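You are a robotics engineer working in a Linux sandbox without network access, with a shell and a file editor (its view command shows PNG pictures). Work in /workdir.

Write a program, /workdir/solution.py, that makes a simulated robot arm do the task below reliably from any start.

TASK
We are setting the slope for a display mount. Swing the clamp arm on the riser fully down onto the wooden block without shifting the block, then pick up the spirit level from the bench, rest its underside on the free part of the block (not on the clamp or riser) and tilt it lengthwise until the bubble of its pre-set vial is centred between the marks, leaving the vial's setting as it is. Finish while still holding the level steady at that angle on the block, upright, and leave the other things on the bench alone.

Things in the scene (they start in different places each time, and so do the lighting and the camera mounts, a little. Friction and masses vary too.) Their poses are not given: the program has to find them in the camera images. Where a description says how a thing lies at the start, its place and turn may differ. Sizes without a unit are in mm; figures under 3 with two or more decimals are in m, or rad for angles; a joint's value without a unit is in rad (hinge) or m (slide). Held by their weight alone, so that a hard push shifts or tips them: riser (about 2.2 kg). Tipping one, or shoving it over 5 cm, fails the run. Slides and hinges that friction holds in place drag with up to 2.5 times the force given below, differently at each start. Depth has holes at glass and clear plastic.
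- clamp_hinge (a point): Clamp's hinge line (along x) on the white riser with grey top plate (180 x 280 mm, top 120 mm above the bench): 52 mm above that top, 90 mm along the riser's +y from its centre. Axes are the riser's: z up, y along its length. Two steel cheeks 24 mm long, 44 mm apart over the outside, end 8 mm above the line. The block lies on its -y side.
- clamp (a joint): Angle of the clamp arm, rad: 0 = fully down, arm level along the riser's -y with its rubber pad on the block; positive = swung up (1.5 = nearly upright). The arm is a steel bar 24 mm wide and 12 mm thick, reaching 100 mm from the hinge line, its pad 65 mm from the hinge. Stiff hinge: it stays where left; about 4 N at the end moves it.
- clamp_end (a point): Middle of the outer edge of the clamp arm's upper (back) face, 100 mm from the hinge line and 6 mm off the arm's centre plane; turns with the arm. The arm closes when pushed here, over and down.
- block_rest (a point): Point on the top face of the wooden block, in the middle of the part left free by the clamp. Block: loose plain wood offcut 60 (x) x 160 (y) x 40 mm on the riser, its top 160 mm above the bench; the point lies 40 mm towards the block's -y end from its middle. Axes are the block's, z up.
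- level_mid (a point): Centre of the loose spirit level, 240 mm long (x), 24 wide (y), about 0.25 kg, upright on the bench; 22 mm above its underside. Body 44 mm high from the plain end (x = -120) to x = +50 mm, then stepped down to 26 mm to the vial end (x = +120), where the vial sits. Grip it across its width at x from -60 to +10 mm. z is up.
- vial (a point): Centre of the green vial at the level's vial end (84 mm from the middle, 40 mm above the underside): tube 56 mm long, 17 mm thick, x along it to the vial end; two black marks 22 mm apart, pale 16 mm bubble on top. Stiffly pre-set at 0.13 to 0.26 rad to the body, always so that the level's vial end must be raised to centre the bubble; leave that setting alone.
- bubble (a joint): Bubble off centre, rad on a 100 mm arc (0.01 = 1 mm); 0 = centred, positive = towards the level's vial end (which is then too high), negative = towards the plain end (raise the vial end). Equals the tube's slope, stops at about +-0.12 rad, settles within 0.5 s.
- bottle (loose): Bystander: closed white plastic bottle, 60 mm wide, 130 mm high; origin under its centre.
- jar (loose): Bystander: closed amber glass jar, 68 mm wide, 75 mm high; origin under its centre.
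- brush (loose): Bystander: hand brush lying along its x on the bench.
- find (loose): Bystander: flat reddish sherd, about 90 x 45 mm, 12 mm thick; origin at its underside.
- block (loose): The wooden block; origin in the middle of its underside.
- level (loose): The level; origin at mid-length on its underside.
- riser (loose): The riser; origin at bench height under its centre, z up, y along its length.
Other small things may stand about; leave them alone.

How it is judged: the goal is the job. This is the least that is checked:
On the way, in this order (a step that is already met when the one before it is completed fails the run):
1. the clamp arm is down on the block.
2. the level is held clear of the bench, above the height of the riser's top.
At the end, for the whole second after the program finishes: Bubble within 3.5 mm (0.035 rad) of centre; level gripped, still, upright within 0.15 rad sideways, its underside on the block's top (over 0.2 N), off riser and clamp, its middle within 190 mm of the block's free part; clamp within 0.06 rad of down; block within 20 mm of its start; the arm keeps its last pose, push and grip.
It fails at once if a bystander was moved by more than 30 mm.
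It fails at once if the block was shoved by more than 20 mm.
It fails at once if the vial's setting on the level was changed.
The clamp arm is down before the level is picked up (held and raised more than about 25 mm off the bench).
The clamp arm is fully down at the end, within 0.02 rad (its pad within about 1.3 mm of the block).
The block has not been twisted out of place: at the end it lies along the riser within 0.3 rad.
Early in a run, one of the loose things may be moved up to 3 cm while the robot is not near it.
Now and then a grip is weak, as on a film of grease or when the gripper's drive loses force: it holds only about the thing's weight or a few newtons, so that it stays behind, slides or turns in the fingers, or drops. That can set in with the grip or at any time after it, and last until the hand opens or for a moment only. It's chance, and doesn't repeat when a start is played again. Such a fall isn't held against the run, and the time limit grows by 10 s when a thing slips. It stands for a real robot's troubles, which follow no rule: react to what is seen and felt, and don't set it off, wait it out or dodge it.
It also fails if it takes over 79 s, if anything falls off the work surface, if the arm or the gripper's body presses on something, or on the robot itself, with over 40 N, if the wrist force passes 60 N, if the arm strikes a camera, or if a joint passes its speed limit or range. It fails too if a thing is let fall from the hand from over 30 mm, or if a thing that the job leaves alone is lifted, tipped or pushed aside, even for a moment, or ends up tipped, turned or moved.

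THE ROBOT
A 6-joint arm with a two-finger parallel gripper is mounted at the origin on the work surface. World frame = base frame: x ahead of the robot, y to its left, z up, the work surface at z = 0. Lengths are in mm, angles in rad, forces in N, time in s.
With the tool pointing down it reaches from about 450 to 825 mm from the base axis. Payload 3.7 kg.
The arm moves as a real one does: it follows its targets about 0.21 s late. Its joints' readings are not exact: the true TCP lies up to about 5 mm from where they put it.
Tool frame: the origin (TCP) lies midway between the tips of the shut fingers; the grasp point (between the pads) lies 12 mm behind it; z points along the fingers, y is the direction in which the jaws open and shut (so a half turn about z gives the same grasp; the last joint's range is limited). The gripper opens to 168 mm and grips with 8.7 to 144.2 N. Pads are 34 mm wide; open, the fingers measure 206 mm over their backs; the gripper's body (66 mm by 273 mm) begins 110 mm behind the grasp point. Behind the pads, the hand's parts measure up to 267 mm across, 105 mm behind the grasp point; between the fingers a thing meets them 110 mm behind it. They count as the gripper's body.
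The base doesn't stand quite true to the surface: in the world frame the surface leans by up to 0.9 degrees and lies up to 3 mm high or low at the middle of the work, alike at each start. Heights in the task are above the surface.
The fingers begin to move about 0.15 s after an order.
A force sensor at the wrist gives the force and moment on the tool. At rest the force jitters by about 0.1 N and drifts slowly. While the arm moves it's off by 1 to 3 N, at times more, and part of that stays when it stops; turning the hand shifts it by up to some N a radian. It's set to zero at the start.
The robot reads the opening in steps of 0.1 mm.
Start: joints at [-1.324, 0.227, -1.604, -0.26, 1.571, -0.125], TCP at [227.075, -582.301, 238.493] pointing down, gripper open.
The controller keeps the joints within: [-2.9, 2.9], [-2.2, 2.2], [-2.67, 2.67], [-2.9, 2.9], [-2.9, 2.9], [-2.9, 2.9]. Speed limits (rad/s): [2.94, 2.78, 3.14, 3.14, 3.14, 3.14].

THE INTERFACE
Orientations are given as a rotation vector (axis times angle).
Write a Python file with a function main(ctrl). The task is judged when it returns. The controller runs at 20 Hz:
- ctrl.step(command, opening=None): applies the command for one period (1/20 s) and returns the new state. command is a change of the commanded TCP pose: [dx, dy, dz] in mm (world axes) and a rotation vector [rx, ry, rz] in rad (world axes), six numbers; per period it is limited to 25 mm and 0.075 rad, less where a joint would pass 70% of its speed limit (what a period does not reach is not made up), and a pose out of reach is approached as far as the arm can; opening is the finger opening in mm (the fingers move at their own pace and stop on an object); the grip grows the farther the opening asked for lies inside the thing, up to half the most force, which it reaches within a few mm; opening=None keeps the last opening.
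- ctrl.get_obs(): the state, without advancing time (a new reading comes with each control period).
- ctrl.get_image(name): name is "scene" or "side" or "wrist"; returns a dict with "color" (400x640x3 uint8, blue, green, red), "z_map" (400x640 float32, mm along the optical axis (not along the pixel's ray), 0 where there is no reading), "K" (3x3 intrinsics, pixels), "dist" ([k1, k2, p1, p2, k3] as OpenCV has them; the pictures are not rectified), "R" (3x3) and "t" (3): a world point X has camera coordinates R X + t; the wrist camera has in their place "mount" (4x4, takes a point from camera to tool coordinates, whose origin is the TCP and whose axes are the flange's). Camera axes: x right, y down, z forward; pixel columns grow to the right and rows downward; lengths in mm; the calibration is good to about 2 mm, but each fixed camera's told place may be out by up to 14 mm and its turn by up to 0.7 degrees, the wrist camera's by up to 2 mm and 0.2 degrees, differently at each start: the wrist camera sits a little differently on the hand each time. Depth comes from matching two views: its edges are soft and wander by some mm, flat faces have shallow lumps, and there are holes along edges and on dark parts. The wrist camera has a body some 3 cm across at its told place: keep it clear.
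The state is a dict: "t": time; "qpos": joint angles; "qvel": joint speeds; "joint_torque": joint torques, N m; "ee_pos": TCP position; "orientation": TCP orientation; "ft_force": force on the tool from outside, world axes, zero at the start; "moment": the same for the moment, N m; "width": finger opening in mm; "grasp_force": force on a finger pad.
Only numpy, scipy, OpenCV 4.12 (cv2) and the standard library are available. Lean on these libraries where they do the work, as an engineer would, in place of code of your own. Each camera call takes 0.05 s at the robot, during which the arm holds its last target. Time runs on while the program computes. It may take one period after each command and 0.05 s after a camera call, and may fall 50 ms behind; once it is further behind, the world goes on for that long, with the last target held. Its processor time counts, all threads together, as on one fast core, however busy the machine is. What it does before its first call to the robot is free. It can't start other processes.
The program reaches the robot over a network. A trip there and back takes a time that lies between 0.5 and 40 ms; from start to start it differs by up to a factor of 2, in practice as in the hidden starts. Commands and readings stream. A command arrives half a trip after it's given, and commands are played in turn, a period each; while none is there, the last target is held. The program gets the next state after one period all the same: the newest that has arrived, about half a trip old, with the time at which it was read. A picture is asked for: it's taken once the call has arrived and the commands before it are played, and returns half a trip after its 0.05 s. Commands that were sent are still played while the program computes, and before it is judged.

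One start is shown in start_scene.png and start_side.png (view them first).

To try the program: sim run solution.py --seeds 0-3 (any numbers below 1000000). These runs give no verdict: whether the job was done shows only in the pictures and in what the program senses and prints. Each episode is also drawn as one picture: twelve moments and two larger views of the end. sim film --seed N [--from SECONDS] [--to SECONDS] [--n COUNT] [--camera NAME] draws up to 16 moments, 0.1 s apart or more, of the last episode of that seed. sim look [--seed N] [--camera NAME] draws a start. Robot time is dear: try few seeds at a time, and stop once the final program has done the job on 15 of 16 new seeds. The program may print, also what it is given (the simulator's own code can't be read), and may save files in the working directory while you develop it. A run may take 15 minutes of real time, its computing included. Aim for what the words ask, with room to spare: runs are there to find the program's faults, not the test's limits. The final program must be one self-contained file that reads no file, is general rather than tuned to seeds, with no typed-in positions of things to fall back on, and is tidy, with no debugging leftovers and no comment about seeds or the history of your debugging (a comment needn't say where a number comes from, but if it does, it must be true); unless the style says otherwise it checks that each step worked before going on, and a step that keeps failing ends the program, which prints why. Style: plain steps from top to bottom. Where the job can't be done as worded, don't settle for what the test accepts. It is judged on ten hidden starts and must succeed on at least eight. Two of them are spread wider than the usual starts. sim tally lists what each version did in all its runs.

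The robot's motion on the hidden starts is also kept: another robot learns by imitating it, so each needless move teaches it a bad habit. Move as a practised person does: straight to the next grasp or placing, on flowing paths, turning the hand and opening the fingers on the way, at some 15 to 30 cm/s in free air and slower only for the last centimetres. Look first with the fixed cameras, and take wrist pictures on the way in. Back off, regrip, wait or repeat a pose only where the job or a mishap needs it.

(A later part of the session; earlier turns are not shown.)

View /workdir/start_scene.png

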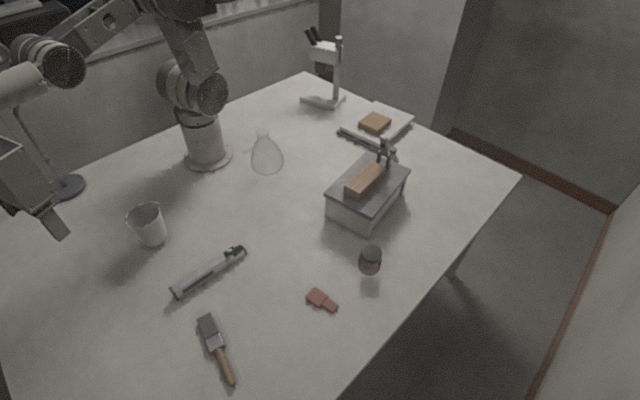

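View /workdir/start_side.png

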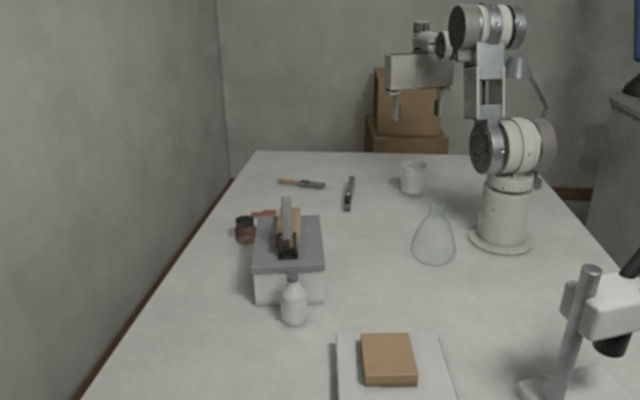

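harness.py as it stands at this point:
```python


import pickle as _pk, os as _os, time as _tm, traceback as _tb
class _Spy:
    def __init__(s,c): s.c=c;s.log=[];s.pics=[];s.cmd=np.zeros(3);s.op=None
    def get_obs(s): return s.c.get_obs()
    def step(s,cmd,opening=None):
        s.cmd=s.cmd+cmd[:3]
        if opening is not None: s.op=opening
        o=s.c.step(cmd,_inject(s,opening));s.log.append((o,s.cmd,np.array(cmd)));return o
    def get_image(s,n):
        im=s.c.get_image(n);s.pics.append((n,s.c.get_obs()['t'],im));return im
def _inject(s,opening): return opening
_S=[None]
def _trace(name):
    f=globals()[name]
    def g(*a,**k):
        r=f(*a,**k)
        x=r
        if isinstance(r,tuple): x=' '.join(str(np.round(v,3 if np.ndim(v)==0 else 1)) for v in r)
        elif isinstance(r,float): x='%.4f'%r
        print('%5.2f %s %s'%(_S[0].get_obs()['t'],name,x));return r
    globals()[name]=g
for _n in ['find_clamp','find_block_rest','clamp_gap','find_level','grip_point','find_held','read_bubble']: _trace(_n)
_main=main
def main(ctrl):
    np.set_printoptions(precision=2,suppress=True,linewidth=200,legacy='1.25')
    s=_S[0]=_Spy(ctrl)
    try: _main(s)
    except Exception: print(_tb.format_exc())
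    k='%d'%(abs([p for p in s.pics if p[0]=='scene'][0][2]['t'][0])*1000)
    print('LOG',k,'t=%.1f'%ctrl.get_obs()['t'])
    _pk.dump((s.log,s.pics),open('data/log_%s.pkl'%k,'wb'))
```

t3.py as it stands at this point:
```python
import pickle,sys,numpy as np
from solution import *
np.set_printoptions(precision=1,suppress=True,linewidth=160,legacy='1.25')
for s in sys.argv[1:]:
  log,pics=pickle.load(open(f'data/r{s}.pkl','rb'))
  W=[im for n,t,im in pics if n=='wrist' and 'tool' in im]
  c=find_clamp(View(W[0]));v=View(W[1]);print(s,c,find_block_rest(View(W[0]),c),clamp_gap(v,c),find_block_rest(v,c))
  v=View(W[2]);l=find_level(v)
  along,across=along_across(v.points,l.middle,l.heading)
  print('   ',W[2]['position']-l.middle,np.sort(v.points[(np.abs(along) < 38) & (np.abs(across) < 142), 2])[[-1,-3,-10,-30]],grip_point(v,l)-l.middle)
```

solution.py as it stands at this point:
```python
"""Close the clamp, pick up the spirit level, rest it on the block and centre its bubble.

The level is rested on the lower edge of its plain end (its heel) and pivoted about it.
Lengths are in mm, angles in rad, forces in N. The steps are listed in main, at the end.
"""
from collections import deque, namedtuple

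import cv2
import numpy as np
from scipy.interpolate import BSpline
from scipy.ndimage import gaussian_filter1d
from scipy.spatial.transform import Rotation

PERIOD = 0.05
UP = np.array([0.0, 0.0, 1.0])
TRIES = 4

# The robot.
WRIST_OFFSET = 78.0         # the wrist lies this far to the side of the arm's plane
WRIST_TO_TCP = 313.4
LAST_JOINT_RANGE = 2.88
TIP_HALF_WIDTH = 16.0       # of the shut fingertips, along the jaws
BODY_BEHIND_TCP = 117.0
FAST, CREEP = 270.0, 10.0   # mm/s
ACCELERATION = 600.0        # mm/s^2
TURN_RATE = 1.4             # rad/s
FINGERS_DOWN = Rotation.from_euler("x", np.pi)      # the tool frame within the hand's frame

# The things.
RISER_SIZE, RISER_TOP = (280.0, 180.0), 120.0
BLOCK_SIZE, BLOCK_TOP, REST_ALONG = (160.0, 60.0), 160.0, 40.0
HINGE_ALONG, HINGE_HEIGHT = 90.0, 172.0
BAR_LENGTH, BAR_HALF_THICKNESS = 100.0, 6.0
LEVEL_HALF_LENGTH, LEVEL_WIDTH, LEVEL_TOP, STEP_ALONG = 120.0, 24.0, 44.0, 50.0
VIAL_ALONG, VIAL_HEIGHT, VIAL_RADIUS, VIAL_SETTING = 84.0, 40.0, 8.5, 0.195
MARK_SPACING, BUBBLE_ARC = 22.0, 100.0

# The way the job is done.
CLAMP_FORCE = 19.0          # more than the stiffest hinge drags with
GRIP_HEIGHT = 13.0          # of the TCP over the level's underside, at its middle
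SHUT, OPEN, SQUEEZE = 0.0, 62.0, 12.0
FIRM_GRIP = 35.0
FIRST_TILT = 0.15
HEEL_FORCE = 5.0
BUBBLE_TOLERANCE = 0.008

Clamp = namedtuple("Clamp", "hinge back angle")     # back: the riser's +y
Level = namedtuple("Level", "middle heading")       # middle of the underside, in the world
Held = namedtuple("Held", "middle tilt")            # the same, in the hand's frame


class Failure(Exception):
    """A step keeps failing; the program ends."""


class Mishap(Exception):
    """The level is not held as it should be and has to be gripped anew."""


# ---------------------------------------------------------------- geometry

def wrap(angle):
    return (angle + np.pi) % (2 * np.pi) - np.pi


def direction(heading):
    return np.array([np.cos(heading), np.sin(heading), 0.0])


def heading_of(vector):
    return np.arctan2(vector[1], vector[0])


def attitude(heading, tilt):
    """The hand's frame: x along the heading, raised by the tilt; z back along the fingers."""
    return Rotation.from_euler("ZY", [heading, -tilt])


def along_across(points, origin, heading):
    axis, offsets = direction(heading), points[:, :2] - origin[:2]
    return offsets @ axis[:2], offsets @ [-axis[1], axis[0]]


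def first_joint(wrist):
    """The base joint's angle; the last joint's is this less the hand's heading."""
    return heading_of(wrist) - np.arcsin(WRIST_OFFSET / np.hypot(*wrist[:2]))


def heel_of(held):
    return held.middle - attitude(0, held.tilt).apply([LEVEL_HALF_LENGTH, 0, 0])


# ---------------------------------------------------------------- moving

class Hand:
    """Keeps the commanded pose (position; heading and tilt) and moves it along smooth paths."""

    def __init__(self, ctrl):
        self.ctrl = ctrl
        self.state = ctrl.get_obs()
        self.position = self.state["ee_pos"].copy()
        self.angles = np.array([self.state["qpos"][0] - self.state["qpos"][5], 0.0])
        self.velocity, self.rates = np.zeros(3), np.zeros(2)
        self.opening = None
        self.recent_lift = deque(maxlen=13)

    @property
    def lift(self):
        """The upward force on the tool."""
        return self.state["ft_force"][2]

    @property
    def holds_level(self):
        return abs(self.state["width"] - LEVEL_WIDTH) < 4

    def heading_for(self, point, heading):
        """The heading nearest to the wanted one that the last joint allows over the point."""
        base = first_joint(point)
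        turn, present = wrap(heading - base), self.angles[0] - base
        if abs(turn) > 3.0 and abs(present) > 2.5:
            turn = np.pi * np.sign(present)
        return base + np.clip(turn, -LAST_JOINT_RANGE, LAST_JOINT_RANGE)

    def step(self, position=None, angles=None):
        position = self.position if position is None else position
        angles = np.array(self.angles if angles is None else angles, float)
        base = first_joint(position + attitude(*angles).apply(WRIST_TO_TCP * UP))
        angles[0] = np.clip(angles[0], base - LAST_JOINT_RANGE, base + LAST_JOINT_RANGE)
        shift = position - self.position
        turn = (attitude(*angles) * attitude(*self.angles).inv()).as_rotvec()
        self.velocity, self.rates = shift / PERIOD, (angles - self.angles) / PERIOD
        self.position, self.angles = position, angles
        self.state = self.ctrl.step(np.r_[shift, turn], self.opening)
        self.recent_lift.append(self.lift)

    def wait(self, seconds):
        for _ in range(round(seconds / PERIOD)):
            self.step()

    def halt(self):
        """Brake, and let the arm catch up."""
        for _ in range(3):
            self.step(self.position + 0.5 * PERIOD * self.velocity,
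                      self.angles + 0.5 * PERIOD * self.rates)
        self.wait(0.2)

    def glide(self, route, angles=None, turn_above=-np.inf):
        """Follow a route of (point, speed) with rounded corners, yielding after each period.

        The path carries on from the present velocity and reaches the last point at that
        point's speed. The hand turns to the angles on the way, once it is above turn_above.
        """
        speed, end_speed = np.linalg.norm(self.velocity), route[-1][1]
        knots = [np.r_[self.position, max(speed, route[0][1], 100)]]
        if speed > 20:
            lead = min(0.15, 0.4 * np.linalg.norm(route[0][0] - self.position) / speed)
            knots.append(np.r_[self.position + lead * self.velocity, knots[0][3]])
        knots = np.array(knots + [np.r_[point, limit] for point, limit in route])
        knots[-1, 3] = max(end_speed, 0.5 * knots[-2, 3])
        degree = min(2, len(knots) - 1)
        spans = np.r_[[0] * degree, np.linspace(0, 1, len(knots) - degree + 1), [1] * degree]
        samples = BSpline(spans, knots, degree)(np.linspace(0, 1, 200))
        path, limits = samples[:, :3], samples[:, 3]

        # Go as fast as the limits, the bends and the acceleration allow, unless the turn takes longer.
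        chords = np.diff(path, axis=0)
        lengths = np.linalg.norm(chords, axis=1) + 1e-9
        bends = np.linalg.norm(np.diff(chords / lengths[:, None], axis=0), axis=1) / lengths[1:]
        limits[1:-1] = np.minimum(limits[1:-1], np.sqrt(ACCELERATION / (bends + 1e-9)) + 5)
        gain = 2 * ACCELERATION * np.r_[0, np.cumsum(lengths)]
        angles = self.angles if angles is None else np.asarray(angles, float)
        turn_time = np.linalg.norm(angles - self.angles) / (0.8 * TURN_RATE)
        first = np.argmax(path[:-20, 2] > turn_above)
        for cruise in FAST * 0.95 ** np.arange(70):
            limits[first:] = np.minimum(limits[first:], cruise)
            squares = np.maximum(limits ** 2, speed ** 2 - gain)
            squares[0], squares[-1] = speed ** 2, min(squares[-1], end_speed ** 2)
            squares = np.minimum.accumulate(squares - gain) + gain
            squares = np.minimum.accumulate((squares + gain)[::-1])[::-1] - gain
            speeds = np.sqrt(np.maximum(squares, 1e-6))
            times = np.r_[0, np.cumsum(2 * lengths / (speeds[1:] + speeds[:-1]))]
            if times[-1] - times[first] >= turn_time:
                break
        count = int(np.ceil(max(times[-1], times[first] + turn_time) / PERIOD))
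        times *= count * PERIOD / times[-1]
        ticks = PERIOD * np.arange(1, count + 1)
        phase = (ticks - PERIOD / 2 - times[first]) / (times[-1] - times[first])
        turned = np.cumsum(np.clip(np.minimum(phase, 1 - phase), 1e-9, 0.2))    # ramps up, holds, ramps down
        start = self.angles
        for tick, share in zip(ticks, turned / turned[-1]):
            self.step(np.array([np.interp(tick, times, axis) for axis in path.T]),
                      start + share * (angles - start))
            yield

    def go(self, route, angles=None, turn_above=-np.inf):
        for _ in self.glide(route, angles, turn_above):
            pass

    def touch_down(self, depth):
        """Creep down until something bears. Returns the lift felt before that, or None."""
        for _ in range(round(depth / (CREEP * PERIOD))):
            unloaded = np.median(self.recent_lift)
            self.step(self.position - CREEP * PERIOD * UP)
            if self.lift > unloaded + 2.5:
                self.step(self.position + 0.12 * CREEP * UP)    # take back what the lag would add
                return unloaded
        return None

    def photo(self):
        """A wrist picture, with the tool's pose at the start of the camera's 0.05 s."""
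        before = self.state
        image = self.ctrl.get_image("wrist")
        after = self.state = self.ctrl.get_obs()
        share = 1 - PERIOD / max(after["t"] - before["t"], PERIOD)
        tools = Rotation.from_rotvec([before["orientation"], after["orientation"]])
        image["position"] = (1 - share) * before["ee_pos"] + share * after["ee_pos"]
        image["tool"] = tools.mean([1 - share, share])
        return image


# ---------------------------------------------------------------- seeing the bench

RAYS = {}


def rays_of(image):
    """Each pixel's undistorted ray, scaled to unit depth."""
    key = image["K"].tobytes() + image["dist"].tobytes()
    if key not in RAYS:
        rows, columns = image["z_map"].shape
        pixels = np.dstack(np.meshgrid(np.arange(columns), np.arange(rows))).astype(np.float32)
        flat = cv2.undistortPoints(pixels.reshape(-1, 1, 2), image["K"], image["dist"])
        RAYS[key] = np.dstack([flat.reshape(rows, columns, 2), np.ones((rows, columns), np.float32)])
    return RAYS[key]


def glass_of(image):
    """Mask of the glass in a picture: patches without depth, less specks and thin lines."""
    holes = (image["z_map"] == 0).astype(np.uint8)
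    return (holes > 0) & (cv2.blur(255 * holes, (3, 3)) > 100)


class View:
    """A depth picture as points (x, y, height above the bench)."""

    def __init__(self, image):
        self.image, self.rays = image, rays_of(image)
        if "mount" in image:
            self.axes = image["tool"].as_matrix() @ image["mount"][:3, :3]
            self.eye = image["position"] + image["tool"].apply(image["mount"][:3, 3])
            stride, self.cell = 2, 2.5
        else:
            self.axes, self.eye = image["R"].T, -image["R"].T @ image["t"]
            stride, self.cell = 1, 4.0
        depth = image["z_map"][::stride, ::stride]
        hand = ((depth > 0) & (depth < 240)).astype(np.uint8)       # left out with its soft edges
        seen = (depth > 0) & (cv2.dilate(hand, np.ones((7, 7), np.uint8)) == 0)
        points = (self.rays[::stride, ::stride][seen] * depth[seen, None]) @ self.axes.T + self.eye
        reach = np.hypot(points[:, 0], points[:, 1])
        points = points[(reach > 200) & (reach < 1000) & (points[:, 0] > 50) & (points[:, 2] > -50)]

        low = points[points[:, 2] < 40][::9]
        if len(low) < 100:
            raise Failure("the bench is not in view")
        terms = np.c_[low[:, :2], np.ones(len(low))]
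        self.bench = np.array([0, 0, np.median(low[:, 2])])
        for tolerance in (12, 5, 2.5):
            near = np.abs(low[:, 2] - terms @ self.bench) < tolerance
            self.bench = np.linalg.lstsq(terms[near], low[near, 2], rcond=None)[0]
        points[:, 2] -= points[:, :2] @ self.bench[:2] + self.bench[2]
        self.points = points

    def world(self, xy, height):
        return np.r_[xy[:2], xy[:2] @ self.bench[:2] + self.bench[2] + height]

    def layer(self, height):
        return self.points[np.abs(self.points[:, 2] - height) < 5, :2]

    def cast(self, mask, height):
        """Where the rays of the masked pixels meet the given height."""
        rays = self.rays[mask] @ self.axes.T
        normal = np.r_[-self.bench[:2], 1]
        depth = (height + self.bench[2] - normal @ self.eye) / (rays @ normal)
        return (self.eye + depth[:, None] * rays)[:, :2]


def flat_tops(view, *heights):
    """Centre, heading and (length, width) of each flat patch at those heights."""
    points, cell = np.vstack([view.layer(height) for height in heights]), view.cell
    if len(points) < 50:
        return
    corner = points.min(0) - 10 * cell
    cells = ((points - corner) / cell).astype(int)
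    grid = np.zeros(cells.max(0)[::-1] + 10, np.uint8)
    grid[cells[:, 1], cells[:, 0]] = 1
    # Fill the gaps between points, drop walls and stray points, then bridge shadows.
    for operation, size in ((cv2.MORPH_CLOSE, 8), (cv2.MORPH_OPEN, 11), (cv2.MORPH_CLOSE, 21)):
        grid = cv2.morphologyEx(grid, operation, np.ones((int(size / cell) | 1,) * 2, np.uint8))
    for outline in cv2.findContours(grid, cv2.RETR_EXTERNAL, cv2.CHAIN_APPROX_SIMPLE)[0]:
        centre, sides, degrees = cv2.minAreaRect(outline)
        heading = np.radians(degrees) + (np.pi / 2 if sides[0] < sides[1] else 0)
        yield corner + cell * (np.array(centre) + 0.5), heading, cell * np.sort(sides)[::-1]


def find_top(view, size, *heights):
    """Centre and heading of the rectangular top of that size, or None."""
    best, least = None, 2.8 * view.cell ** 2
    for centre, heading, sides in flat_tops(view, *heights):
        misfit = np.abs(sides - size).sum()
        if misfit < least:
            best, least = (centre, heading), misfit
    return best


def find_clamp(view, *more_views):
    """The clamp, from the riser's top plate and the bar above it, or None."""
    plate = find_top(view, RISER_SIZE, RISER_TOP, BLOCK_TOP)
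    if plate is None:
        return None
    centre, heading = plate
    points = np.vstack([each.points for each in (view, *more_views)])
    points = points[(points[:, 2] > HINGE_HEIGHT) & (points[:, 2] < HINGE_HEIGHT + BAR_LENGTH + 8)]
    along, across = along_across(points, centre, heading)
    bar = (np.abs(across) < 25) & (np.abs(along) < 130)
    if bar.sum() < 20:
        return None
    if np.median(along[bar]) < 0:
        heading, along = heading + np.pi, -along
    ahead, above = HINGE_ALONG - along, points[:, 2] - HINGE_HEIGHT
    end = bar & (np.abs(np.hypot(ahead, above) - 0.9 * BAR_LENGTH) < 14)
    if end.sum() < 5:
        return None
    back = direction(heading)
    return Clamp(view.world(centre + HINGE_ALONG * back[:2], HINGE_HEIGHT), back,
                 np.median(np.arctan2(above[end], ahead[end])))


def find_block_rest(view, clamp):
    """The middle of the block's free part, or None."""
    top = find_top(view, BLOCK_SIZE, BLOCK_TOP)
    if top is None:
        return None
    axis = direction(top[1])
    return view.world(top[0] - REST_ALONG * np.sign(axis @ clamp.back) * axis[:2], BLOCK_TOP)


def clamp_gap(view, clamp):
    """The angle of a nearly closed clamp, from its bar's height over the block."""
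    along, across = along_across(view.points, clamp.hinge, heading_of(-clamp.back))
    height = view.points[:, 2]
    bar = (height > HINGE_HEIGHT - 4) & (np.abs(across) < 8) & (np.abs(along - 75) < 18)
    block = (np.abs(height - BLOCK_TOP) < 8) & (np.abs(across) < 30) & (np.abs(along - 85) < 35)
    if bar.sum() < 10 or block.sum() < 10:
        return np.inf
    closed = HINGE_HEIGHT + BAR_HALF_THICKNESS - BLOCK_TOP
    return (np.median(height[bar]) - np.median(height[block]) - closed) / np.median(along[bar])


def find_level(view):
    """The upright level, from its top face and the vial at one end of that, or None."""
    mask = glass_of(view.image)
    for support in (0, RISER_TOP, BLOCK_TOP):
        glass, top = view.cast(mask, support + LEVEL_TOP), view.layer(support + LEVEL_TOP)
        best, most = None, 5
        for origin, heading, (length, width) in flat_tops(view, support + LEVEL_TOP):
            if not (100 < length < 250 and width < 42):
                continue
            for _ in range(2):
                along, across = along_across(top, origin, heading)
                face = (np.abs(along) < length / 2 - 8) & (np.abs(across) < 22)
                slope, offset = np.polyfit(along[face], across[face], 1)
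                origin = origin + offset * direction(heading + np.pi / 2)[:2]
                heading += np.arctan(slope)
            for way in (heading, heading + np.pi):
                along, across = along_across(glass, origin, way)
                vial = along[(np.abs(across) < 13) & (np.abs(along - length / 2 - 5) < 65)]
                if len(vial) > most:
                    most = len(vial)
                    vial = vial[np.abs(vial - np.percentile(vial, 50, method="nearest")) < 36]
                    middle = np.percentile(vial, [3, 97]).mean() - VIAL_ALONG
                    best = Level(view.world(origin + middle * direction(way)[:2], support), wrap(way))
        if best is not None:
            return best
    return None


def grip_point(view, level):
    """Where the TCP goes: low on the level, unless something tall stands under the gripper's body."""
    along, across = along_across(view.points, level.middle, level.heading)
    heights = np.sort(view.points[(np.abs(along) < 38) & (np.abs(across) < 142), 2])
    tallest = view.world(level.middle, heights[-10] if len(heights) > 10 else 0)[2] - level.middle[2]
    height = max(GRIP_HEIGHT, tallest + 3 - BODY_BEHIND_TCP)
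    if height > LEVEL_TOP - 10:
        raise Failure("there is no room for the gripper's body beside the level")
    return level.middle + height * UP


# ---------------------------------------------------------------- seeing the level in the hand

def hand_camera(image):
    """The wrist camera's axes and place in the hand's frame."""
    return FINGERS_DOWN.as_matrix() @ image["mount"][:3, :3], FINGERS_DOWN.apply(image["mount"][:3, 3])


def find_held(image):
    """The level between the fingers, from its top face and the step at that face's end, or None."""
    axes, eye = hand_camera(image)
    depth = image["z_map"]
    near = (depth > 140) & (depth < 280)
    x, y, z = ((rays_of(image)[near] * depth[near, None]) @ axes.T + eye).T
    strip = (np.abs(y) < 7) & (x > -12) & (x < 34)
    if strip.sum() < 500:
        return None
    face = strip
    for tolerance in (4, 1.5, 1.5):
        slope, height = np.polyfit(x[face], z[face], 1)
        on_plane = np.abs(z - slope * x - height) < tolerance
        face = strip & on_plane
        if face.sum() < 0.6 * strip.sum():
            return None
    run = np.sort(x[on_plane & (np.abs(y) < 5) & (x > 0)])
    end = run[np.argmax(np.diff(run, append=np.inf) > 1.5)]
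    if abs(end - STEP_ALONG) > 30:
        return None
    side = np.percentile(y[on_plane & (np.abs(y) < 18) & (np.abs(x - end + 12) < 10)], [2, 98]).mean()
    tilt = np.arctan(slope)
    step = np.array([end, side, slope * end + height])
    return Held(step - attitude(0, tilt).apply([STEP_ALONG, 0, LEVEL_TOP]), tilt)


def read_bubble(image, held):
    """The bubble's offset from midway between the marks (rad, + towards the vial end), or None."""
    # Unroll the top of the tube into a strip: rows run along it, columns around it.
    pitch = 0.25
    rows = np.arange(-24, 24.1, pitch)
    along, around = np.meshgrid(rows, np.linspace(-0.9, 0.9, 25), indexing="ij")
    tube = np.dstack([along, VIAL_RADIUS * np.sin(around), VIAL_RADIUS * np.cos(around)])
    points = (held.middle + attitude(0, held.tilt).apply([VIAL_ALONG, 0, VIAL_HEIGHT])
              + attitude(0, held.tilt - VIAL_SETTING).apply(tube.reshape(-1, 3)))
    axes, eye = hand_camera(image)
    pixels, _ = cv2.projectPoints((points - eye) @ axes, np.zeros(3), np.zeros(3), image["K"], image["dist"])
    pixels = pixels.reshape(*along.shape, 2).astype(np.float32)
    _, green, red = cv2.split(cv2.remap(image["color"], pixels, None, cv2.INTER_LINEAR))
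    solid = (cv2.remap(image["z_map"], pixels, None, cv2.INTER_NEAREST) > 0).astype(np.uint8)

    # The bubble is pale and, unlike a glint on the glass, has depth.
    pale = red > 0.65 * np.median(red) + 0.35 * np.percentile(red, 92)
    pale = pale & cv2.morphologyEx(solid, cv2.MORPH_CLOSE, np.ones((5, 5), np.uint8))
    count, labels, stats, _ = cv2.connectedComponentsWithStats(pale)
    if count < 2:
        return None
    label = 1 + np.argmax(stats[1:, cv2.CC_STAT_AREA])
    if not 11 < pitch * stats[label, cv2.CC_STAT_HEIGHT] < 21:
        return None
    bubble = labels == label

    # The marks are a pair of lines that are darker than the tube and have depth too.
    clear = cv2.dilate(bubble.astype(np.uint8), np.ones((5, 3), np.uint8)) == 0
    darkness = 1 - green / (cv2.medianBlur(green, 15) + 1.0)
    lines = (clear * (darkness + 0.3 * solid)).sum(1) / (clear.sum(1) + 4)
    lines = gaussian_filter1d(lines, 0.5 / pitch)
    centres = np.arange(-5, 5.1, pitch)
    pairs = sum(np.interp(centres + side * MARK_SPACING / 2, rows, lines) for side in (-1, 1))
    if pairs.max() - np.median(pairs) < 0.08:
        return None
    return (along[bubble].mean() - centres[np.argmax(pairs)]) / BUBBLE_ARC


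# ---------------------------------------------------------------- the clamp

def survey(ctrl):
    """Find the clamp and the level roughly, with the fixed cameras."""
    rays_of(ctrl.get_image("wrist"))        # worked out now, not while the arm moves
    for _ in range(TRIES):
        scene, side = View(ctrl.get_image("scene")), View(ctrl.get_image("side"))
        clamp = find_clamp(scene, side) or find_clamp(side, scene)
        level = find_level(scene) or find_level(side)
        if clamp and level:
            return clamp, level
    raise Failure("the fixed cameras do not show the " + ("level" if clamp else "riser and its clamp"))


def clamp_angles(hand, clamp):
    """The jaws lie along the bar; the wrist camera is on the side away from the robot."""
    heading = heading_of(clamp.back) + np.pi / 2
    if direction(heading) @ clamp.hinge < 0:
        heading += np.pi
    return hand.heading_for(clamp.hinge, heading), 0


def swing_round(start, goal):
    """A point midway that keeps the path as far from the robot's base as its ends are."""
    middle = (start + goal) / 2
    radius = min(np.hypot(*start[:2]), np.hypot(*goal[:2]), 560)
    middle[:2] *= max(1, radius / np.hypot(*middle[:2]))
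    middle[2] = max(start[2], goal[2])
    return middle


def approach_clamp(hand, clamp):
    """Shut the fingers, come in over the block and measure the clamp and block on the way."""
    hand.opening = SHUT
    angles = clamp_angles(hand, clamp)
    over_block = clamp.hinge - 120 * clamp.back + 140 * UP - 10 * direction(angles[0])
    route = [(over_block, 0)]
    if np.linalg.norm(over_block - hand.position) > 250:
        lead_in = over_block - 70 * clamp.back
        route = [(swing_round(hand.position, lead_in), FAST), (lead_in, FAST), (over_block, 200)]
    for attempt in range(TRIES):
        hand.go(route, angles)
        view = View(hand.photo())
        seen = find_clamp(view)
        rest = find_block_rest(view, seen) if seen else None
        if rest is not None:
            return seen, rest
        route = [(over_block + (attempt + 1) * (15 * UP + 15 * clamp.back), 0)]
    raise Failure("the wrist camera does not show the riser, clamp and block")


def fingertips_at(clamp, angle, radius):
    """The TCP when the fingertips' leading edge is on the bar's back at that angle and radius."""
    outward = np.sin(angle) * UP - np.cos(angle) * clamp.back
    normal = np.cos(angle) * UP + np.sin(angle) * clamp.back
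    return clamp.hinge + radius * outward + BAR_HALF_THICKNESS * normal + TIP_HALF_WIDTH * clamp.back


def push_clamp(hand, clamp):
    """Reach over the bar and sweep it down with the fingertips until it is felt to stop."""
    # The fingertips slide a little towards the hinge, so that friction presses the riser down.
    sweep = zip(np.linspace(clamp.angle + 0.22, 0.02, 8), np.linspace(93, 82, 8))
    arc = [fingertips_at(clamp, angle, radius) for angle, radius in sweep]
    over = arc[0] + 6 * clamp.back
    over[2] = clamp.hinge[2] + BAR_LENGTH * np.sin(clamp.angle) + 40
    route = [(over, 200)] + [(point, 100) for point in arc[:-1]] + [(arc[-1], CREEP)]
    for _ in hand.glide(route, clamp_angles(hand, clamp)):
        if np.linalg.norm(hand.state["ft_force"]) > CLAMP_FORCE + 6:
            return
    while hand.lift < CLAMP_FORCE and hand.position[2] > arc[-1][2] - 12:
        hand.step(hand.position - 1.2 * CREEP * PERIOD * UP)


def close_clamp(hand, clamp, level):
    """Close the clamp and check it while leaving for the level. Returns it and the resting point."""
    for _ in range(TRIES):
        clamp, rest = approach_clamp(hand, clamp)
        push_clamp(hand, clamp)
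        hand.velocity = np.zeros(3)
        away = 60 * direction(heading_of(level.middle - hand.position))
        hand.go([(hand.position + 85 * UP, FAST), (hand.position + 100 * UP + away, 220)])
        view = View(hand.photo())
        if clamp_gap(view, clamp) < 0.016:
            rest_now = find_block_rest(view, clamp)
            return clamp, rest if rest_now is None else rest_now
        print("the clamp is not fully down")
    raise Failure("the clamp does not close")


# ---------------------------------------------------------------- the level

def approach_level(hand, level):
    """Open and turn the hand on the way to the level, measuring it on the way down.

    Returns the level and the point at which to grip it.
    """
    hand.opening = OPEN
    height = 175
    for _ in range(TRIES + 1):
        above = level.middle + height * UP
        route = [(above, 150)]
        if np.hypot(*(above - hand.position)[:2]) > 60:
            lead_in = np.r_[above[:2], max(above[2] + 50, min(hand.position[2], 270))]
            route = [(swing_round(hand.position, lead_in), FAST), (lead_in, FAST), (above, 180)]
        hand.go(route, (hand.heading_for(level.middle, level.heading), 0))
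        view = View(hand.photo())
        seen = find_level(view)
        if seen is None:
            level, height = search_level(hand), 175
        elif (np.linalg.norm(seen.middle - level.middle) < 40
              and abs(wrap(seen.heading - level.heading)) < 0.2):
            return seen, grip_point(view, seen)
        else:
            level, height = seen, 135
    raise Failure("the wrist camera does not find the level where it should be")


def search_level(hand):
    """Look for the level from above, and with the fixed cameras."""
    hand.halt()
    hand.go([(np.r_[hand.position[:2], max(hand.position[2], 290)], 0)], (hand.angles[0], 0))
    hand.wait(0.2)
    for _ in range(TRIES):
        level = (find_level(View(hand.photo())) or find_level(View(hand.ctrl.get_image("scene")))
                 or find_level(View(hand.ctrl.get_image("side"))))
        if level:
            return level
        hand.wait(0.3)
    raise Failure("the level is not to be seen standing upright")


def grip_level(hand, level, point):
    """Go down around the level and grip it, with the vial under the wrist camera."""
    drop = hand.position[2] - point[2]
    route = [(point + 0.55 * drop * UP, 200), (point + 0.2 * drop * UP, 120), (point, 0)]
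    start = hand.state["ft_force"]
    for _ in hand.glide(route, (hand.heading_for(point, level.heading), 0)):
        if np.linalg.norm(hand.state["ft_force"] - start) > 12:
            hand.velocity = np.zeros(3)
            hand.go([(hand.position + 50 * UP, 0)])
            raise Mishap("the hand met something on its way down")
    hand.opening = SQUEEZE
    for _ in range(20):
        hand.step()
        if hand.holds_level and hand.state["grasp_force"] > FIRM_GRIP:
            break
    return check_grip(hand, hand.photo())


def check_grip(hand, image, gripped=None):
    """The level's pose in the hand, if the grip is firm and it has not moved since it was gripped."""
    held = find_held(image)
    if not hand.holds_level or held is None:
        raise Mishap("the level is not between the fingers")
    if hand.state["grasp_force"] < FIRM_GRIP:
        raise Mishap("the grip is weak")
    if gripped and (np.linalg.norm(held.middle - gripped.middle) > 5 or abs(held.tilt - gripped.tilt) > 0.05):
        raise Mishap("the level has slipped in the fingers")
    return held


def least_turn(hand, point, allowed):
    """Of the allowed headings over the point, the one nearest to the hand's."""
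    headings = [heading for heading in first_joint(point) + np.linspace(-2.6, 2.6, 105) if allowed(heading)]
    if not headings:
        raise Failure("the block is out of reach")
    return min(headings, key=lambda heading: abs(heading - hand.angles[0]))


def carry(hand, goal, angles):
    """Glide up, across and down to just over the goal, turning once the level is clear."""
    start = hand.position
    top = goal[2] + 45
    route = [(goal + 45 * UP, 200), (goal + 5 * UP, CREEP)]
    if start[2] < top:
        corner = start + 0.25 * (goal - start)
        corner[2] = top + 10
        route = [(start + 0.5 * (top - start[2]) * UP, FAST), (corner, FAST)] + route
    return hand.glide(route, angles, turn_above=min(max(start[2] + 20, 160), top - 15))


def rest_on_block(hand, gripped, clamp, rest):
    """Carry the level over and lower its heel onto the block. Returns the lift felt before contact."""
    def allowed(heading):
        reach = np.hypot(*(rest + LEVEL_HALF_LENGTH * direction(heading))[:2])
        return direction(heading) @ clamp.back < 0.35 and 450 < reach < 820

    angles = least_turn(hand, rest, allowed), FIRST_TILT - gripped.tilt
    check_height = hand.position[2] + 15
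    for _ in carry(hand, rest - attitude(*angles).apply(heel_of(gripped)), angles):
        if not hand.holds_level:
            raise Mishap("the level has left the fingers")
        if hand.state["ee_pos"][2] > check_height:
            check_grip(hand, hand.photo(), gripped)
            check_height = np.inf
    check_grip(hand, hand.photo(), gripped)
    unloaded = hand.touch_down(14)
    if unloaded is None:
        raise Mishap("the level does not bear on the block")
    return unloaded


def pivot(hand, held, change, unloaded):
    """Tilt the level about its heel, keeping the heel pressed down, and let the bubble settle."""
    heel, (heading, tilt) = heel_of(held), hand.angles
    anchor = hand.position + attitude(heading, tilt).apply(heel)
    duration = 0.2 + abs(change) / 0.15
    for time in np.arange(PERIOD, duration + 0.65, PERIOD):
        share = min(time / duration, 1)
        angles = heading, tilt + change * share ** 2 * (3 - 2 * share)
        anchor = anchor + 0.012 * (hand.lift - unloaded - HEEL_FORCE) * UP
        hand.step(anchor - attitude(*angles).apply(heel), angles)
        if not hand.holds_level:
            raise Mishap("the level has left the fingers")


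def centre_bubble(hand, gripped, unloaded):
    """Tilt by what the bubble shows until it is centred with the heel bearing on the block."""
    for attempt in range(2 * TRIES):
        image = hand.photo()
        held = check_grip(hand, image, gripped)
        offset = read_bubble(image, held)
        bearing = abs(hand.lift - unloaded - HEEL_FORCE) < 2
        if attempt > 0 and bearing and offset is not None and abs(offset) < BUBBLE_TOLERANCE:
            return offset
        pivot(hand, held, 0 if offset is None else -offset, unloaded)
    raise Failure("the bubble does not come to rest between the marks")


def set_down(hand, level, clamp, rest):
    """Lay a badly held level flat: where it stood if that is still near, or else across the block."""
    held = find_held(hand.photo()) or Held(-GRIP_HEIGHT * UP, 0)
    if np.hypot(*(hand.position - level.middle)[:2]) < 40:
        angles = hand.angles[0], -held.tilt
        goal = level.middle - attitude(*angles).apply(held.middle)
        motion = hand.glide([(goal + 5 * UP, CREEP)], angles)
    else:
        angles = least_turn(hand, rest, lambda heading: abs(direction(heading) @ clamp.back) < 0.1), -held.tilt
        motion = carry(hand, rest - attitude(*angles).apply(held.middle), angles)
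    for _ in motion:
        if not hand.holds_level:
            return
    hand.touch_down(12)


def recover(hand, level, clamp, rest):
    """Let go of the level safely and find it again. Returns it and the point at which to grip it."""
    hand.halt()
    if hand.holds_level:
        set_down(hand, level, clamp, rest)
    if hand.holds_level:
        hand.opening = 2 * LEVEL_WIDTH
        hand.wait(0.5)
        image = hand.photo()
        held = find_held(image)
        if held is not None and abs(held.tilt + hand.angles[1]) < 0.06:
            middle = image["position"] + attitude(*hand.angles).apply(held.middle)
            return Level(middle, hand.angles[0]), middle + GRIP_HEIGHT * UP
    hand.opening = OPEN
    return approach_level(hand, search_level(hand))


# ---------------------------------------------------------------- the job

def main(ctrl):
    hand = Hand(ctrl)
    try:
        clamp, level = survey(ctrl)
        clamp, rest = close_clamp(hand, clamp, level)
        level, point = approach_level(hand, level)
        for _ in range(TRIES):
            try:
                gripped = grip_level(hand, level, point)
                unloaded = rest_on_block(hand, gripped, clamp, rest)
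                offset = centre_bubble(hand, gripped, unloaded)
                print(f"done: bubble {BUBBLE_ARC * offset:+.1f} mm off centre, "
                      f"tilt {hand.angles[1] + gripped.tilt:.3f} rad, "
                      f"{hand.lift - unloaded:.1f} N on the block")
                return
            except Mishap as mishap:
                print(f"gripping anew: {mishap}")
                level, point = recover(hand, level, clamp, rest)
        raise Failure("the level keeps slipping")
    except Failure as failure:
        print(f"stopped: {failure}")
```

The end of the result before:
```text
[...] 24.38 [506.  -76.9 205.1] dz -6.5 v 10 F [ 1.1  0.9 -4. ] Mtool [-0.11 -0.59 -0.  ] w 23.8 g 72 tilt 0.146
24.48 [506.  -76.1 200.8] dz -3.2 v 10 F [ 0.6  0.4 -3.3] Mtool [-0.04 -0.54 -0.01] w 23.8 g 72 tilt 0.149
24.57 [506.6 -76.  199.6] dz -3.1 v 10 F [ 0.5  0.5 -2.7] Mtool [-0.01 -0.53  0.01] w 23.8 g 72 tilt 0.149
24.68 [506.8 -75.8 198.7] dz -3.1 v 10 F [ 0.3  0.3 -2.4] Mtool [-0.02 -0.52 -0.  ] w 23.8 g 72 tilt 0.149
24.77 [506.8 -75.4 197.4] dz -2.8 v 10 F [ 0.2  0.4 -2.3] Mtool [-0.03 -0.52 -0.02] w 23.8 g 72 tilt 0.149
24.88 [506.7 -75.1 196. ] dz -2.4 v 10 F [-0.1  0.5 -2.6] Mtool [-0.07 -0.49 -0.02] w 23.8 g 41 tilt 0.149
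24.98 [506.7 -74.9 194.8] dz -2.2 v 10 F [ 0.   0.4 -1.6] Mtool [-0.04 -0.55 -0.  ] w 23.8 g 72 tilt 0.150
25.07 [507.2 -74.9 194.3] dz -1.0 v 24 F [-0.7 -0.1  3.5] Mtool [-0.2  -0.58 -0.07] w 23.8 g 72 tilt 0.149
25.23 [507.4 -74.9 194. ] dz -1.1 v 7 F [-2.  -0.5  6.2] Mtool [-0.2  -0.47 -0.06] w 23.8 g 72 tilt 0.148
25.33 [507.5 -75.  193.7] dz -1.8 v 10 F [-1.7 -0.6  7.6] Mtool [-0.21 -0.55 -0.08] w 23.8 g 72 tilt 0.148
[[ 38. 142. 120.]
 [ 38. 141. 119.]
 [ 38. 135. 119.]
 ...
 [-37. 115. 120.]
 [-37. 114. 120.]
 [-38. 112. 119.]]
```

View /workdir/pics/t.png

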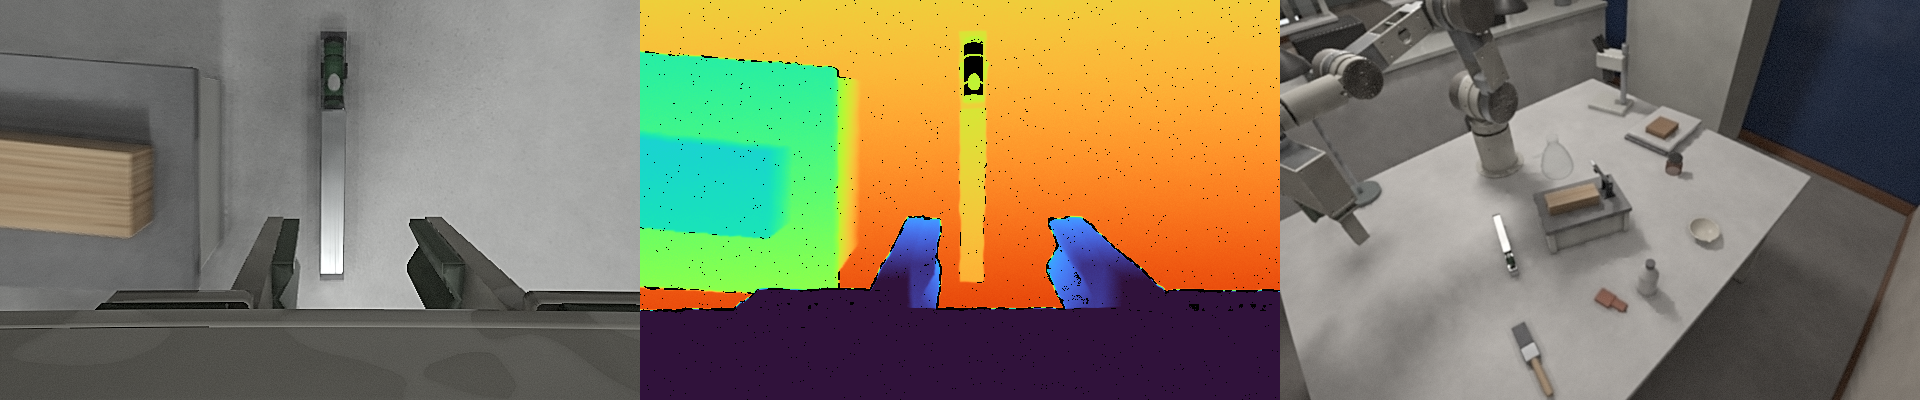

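```bash
cd /workdir; python3 - <<'E'
s=open('solution.py').read()
def rep(a,b,n=1):
    global s
    assert s.count(a)>=1,a
    s=s.replace(a,b)
def between(a,b,new):
    global s
    i=s.index(a);j=s.index(b,i);s=s[:i]+new+s[j:]
rep("from collections import deque, namedtuple\n","from collections import deque, namedtuple\nfrom itertools import chain\n")
rep("TRIES = 4\n","TRIES, GRIP_TRIES = 4, 8\n")
rep("BODY_BEHIND_TCP = 117.0\n","BODY_CORNER = np.array([39.0, 143.0, 114.0])        # of the gripper's body, from the TCP, with a margin\n")
rep("GRIP_HEIGHT = 13.0          # of the TCP over the level's underside, at its middle","GRIP_HEIGHTS = (8.0, 15.0, 22.0)        # of the TCP over the level's underside, best first\nGRIP_LEANS = (0.0, 0.08, -0.08, 0.16, -0.16, 0.24, -0.24)")
rep("FIRM_GRIP = 35.0","FIRM_GRIP = 60.0")
rep('''Held = namedtuple("Held", "middle tilt")            # the same, in the hand's frame
''','''Held = namedtuple("Held", "middle tilt")            # the same, in the hand's frame
Grip = namedtuple("Grip", "level height lean")
''')
between("def attitude(","def along_across",'''def attitude(heading, tilt, lean=0.0):
    """The hand's frame: x along the heading, raised by the tilt; z back along the fingers."""
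    return Rotation.from_euler("ZYX", [heading, -tilt, lean])


''')
rep("(position; heading and tilt)","(position; heading, tilt and lean)")
rep('self.state["qpos"][5], 0.0])','self.state["qpos"][5], 0, 0])')
rep("np.zeros(3), np.zeros(2)","np.zeros(3), np.zeros(3)")
rep("        self.recent_lift = deque(maxlen=13)\n","        self.recent_lift = deque(maxlen=13)\n        self.weak_periods = 0\n")
rep('return abs(self.state["width"] - LEVEL_WIDTH) < 4','return self.opening == SQUEEZE and self.state["width"] > LEVEL_WIDTH - 4')
rep("        self.recent_lift.append(self.lift)\n","        self.recent_lift.append(self.lift)\n        self.weak_periods = self.weak_periods + 1 if self.state[\"grasp_force\"] < FIRM_GRIP else 0\n")
between("def grip_point","# ------",'''def plan_grip(view, level):
    """Grip low and upright, unless something tall stands where the gripper's body would go."""
    tall = view.points[view.points[:, 2] > 80]
    tall[:, 2] += tall[:, :2] @ view.bench[:2] + view.bench[2]
    for lean in GRIP_LEANS:
        x, y, z = attitude(level.heading, 0, lean).inv().apply(tall - level.middle).T
        under = z[(np.abs(x) < BODY_CORNER[0]) & (np.abs(y) < BODY_CORNER[1])]
        for height in GRIP_HEIGHTS:
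            if np.sum(under > height + BODY_CORNER[2]) < 10:
                return Grip(level, height, lean)
    raise Failure("there is no room for the gripper's body beside the level")


''')
rep("return hand.heading_for(clamp.hinge, heading), 0\n","return hand.heading_for(clamp.hinge, heading), 0, 0\n")
i=s.index("def approach_level")
s=s[:i]+'''def approach_level(hand, level):
    """Open and turn the hand on the way to the level, measure it on the way down, plan the grip."""
    hand.opening = OPEN
    height = 175
    for _ in range(TRIES + 1):
        above = level.middle + height * UP
        route = [(above, 150 if hand.position[2] > above[2] else 0)]
        if np.hypot(*(above - hand.position)[:2]) > 60:
            lead_in = np.r_[above[:2], max(above[2] + 50, min(hand.position[2], 270))]
            route = [(swing_round(hand.position, lead_in), FAST), (lead_in, FAST), (above, 180)]
        hand.go(route, (hand.heading_for(level.middle, level.heading), 0, 0), turn_above=70)
        view = View(hand.photo())
        seen = find_level(view)
        if seen is None:
            level, height = search_level(hand), 175
        elif (np.linalg.norm(seen.middle - level.middle) < 50
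              and abs(wrap(seen.heading - level.heading)) < 0.3):
            return plan_grip(view, seen)
        else:
            level, height = seen, 150
    raise Failure("the wrist camera does not find the level where it should be")


def search_level(hand):
    """Look for the level from above, and with the fixed cameras."""
    hand.halt()
    hand.go([(np.r_[hand.position[:2], max(hand.position[2], 290)], 0)], (hand.angles[0], 0, 0))
    hand.wait(0.2)
    for _ in range(TRIES):
        level = (find_level(View(hand.photo())) or find_level(View(hand.ctrl.get_image("scene")))
                 or find_level(View(hand.ctrl.get_image("side"))))
        if level:
            return level
        hand.wait(0.3)
    raise Failure("the level is not to be seen standing upright")


def grip_level(hand, grip):
    """Go down around the level's middle and grip it, with the vial under the wrist camera."""
    angles = hand.heading_for(grip.level.middle, grip.level.heading), 0, grip.lean
    point = grip.level.middle + attitude(*angles).apply(grip.height * UP)
    motion = hand.glide([(point, 0)], angles)
    if hand.position[2] > point[2] + 90:
        motion = chain(hand.glide([(point + 75 * UP, 220), (point + 45 * UP, 160)], angles), motion)
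    start = hand.state["ft_force"]
    for _ in motion:
        if np.linalg.norm(hand.state["ft_force"] - start) > 12:
            hand.velocity = np.zeros(3)
            hand.go([(hand.position + 50 * UP, 0)])
            raise Mishap("the hand met something on its way down")
    hand.opening = SQUEEZE
    for _ in range(16):
        hand.step()
        if hand.weak_periods == 0 and hand.state["width"] < LEVEL_WIDTH + 1.5:
            return see_grip(hand, hand.photo())
    raise Mishap("the fingers did not close firmly on the level")


def feel_grip(hand, patience=4):
    """Check that the level is between the fingers and their force has not stayed low."""
    if not hand.holds_level:
        raise Mishap("the level has left the fingers")
    if hand.weak_periods > patience:
        raise Mishap("the grip is weak")


def see_grip(hand, image, gripped=None):
    """The level's pose in the hand, if it has not moved much since it was gripped."""
    feel_grip(hand)
    held = find_held(image)
    if held is None:
        raise Mishap("the level does not lie in the fingers as it should")
    if gripped and (np.linalg.norm(held.middle - gripped.middle) > 8 or abs(held.tilt - gripped.tilt) > 0.06):
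        raise Mishap("the level has slipped in the fingers")
    return held


def least_turn(hand, point, allowed):
    """Of the allowed headings over the point, the one nearest to the hand's."""
    headings = [heading for heading in first_joint(point) + np.linspace(-2.6, 2.6, 105) if allowed(heading)]
    if not headings:
        raise Failure("the block is out of reach")
    return min(headings, key=lambda heading: abs(heading - hand.angles[0]))


def carry(hand, goal, angles):
    """Glide up, across and down to just over the goal, turning once the level is clear."""
    start = hand.position
    top = goal[2] + 45
    route = [(goal + 45 * UP, 200), (goal + 5 * UP, CREEP)]
    if start[2] < top:
        corner = start + 0.25 * (goal - start)
        corner[2] = top + 10
        route = [(start + 0.5 * (top - start[2]) * UP, FAST), (corner, FAST)] + route
    return hand.glide(route, angles, turn_above=min(max(start[2] + 20, 160), top - 15))


def rest_on_block(hand, gripped, clamp, rest):
    """Carry the level over and lower its heel onto the block. Returns the lift felt before contact."""
    def clear_of_clamp_and_in_reach(heading):
        reach = np.hypot(*(rest + LEVEL_HALF_LENGTH * direction(heading))[:2])
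        return direction(heading) @ clamp.back < 0.35 and 450 < reach < 820

    angles = least_turn(hand, rest, clear_of_clamp_and_in_reach), FIRST_TILT - gripped.tilt, 0
    lifted, start_height = False, hand.position[2]
    for _ in carry(hand, rest - attitude(*angles).apply(heel_of(gripped)), angles):
        if lifted:
            feel_grip(hand)
            continue
        feel_grip(hand, patience=0)
        if hand.state["ee_pos"][2] > start_height + 15:
            see_grip(hand, hand.photo(), gripped)
            lifted = True
    see_grip(hand, hand.photo(), gripped)
    unloaded = hand.touch_down(14)
    if unloaded is None:
        raise Mishap("the level does not bear on the block")
    return unloaded


def pivot(hand, held, change, unloaded):
    """Tilt the level about its heel, keeping the heel pressed down, and let the bubble settle."""
    heel, (heading, tilt, _) = heel_of(held), hand.angles
    anchor = hand.position + attitude(heading, tilt).apply(heel)
    duration = 0.2 + abs(change) / 0.15
    for time in np.arange(PERIOD, duration + 0.65, PERIOD):
        share = min(time / duration, 1)
        angles = heading, tilt + change * share ** 2 * (3 - 2 * share), 0
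        anchor = anchor + 0.012 * (hand.lift - unloaded - HEEL_FORCE) * UP
        hand.step(anchor - attitude(*angles).apply(heel), angles)
        feel_grip(hand)


def centre_bubble(hand, gripped, unloaded):
    """Tilt by what the bubble shows until it is centred with the heel bearing on the block."""
    for attempt in range(2 * TRIES):
        image = hand.photo()
        held = see_grip(hand, image, gripped)
        offset = read_bubble(image, held)
        steady = attempt > 0 and hand.weak_periods == 0 and abs(hand.lift - unloaded - HEEL_FORCE) < 2.5
        if steady and offset is not None and abs(offset) < BUBBLE_TOLERANCE:
            return offset
        pivot(hand, held, 0 if offset is None else -offset, unloaded)
    raise Failure("the bubble does not come to rest between the marks")


# ---------------------------------------------------------------- after a mishap

def is_over(hand, level):
    return np.hypot(*(hand.position - level.middle)[:2]) < 40


def set_down(hand, grip, clamp, rest):
    """Lay a badly held level flat: where it stood if the hand is still there, or else across the block."""
    image = hand.photo()
    held = find_held(image) or Held(-grip.height * UP, 0)
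    if is_over(hand, grip.level):
        angles = hand.heading_for(grip.level.middle, grip.level.heading), -held.tilt, grip.lean
        goal = grip.level.middle - attitude(*angles).apply(held.middle)
        gap = image["position"][2] - goal[2]
        if gap < 4 and abs(held.tilt) < 0.03:
            return
        motion = hand.glide([(goal + 0.4 * gap * UP, 160), (goal + min(5, 0.3 * gap) * UP, CREEP)], angles)
    else:
        across = least_turn(hand, rest, lambda heading: abs(direction(heading) @ clamp.back) < 0.1)
        angles = across, -held.tilt, 0
        motion = carry(hand, rest - attitude(*angles).apply(held.middle), angles)
    start = hand.lift
    for _ in motion:
        if not hand.holds_level or hand.lift > max(start, 0) + 12:
            return
    hand.touch_down(12)


def recover(hand, grip, clamp, rest):
    """Let go of the level safely, find it again and plan a new grip."""
    hand.halt()
    if hand.holds_level:
        set_down(hand, grip, clamp, rest)
    if hand.holds_level:
        hand.opening = 2 * LEVEL_WIDTH
        hand.wait(0.45)
        image = hand.photo()
        held = find_held(image)
        if held is not None and abs(held.tilt + hand.angles[1]) < 0.06 and abs(hand.angles[2]) < 0.01:
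            middle = image["position"] + attitude(*hand.angles).apply(held.middle)
            return Grip(Level(middle, hand.angles[0]), grip.height, 0)
    return approach_level(hand, grip.level if is_over(hand, grip.level) else search_level(hand))


# ---------------------------------------------------------------- the job

def main(ctrl):
    hand = Hand(ctrl)
    try:
        clamp, level = survey(ctrl)
        clamp, rest = close_clamp(hand, clamp, level)
        grip = approach_level(hand, level)
        for _ in range(GRIP_TRIES):
            try:
                gripped = grip_level(hand, grip)
                unloaded = rest_on_block(hand, gripped, clamp, rest)
                offset = centre_bubble(hand, gripped, unloaded)
                print(f"done: bubble {BUBBLE_ARC * offset:+.1f} mm off centre, "
                      f"tilt {hand.angles[1] + gripped.tilt:.3f} rad, "
                      f"{hand.lift - unloaded:.1f} N on the block")
                return
            except Mishap as mishap:
                print(f"gripping anew: {mishap}")
                grip = recover(hand, grip, clamp, rest)
        raise Failure("the level cannot be held firmly")
    except Failure as failure:
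        print(f"stopped: {failure}")
'''
open('solution.py','w').write(s)
h=open('harness.py').read()
h=h.replace("'grip_point'","'plan_grip'").replace("        if isinstance(r,tuple): x=","        if name=='plan_grip': x=r[1:]\n        elif isinstance(r,tuple): x=")
h=h.replace("    print('LOG'","""    g=[(round(o['t'],2),round(o['grasp_force']),round(o['ee_pos'][2])) for (o,_,_),(p,_,_) in zip(s.log[1:],s.log) if p['grasp_force']>65 and o['grasp_force']<65 and o['width']<24.5]
    if g: print('force dips (t,N,z)',g)
    print('LOG'""")
open('harness.py','w').write(h)
E
python3 - <<'E'
import pickle,numpy as np
from solution import *
for s in (0,2,5,8,20,21,22,23,24,25,26,27):
  log,pics=pickle.load(open(f'data/r{s}.pkl','rb'))
  W=[im for n,t,im in pics if n=='wrist' and 'tool' in im]
  v=View(W[2]);print(s,plan_grip(v,find_level(v))[1:])
E
```

```text
0 (8.0, 0.0)
2 (8.0, 0.0)
5 (8.0, 0.0)
8 (8.0, 0.0)
20 (8.0, 0.0)
21 (8.0, 0.0)
22 (8.0, 0.0)
23 (8.0, 0.0)
24 (8.0, 0.0)
25 (8.0, 0.0)
26 (8.0, 0.08)
27 (8.0, 0.0)
```

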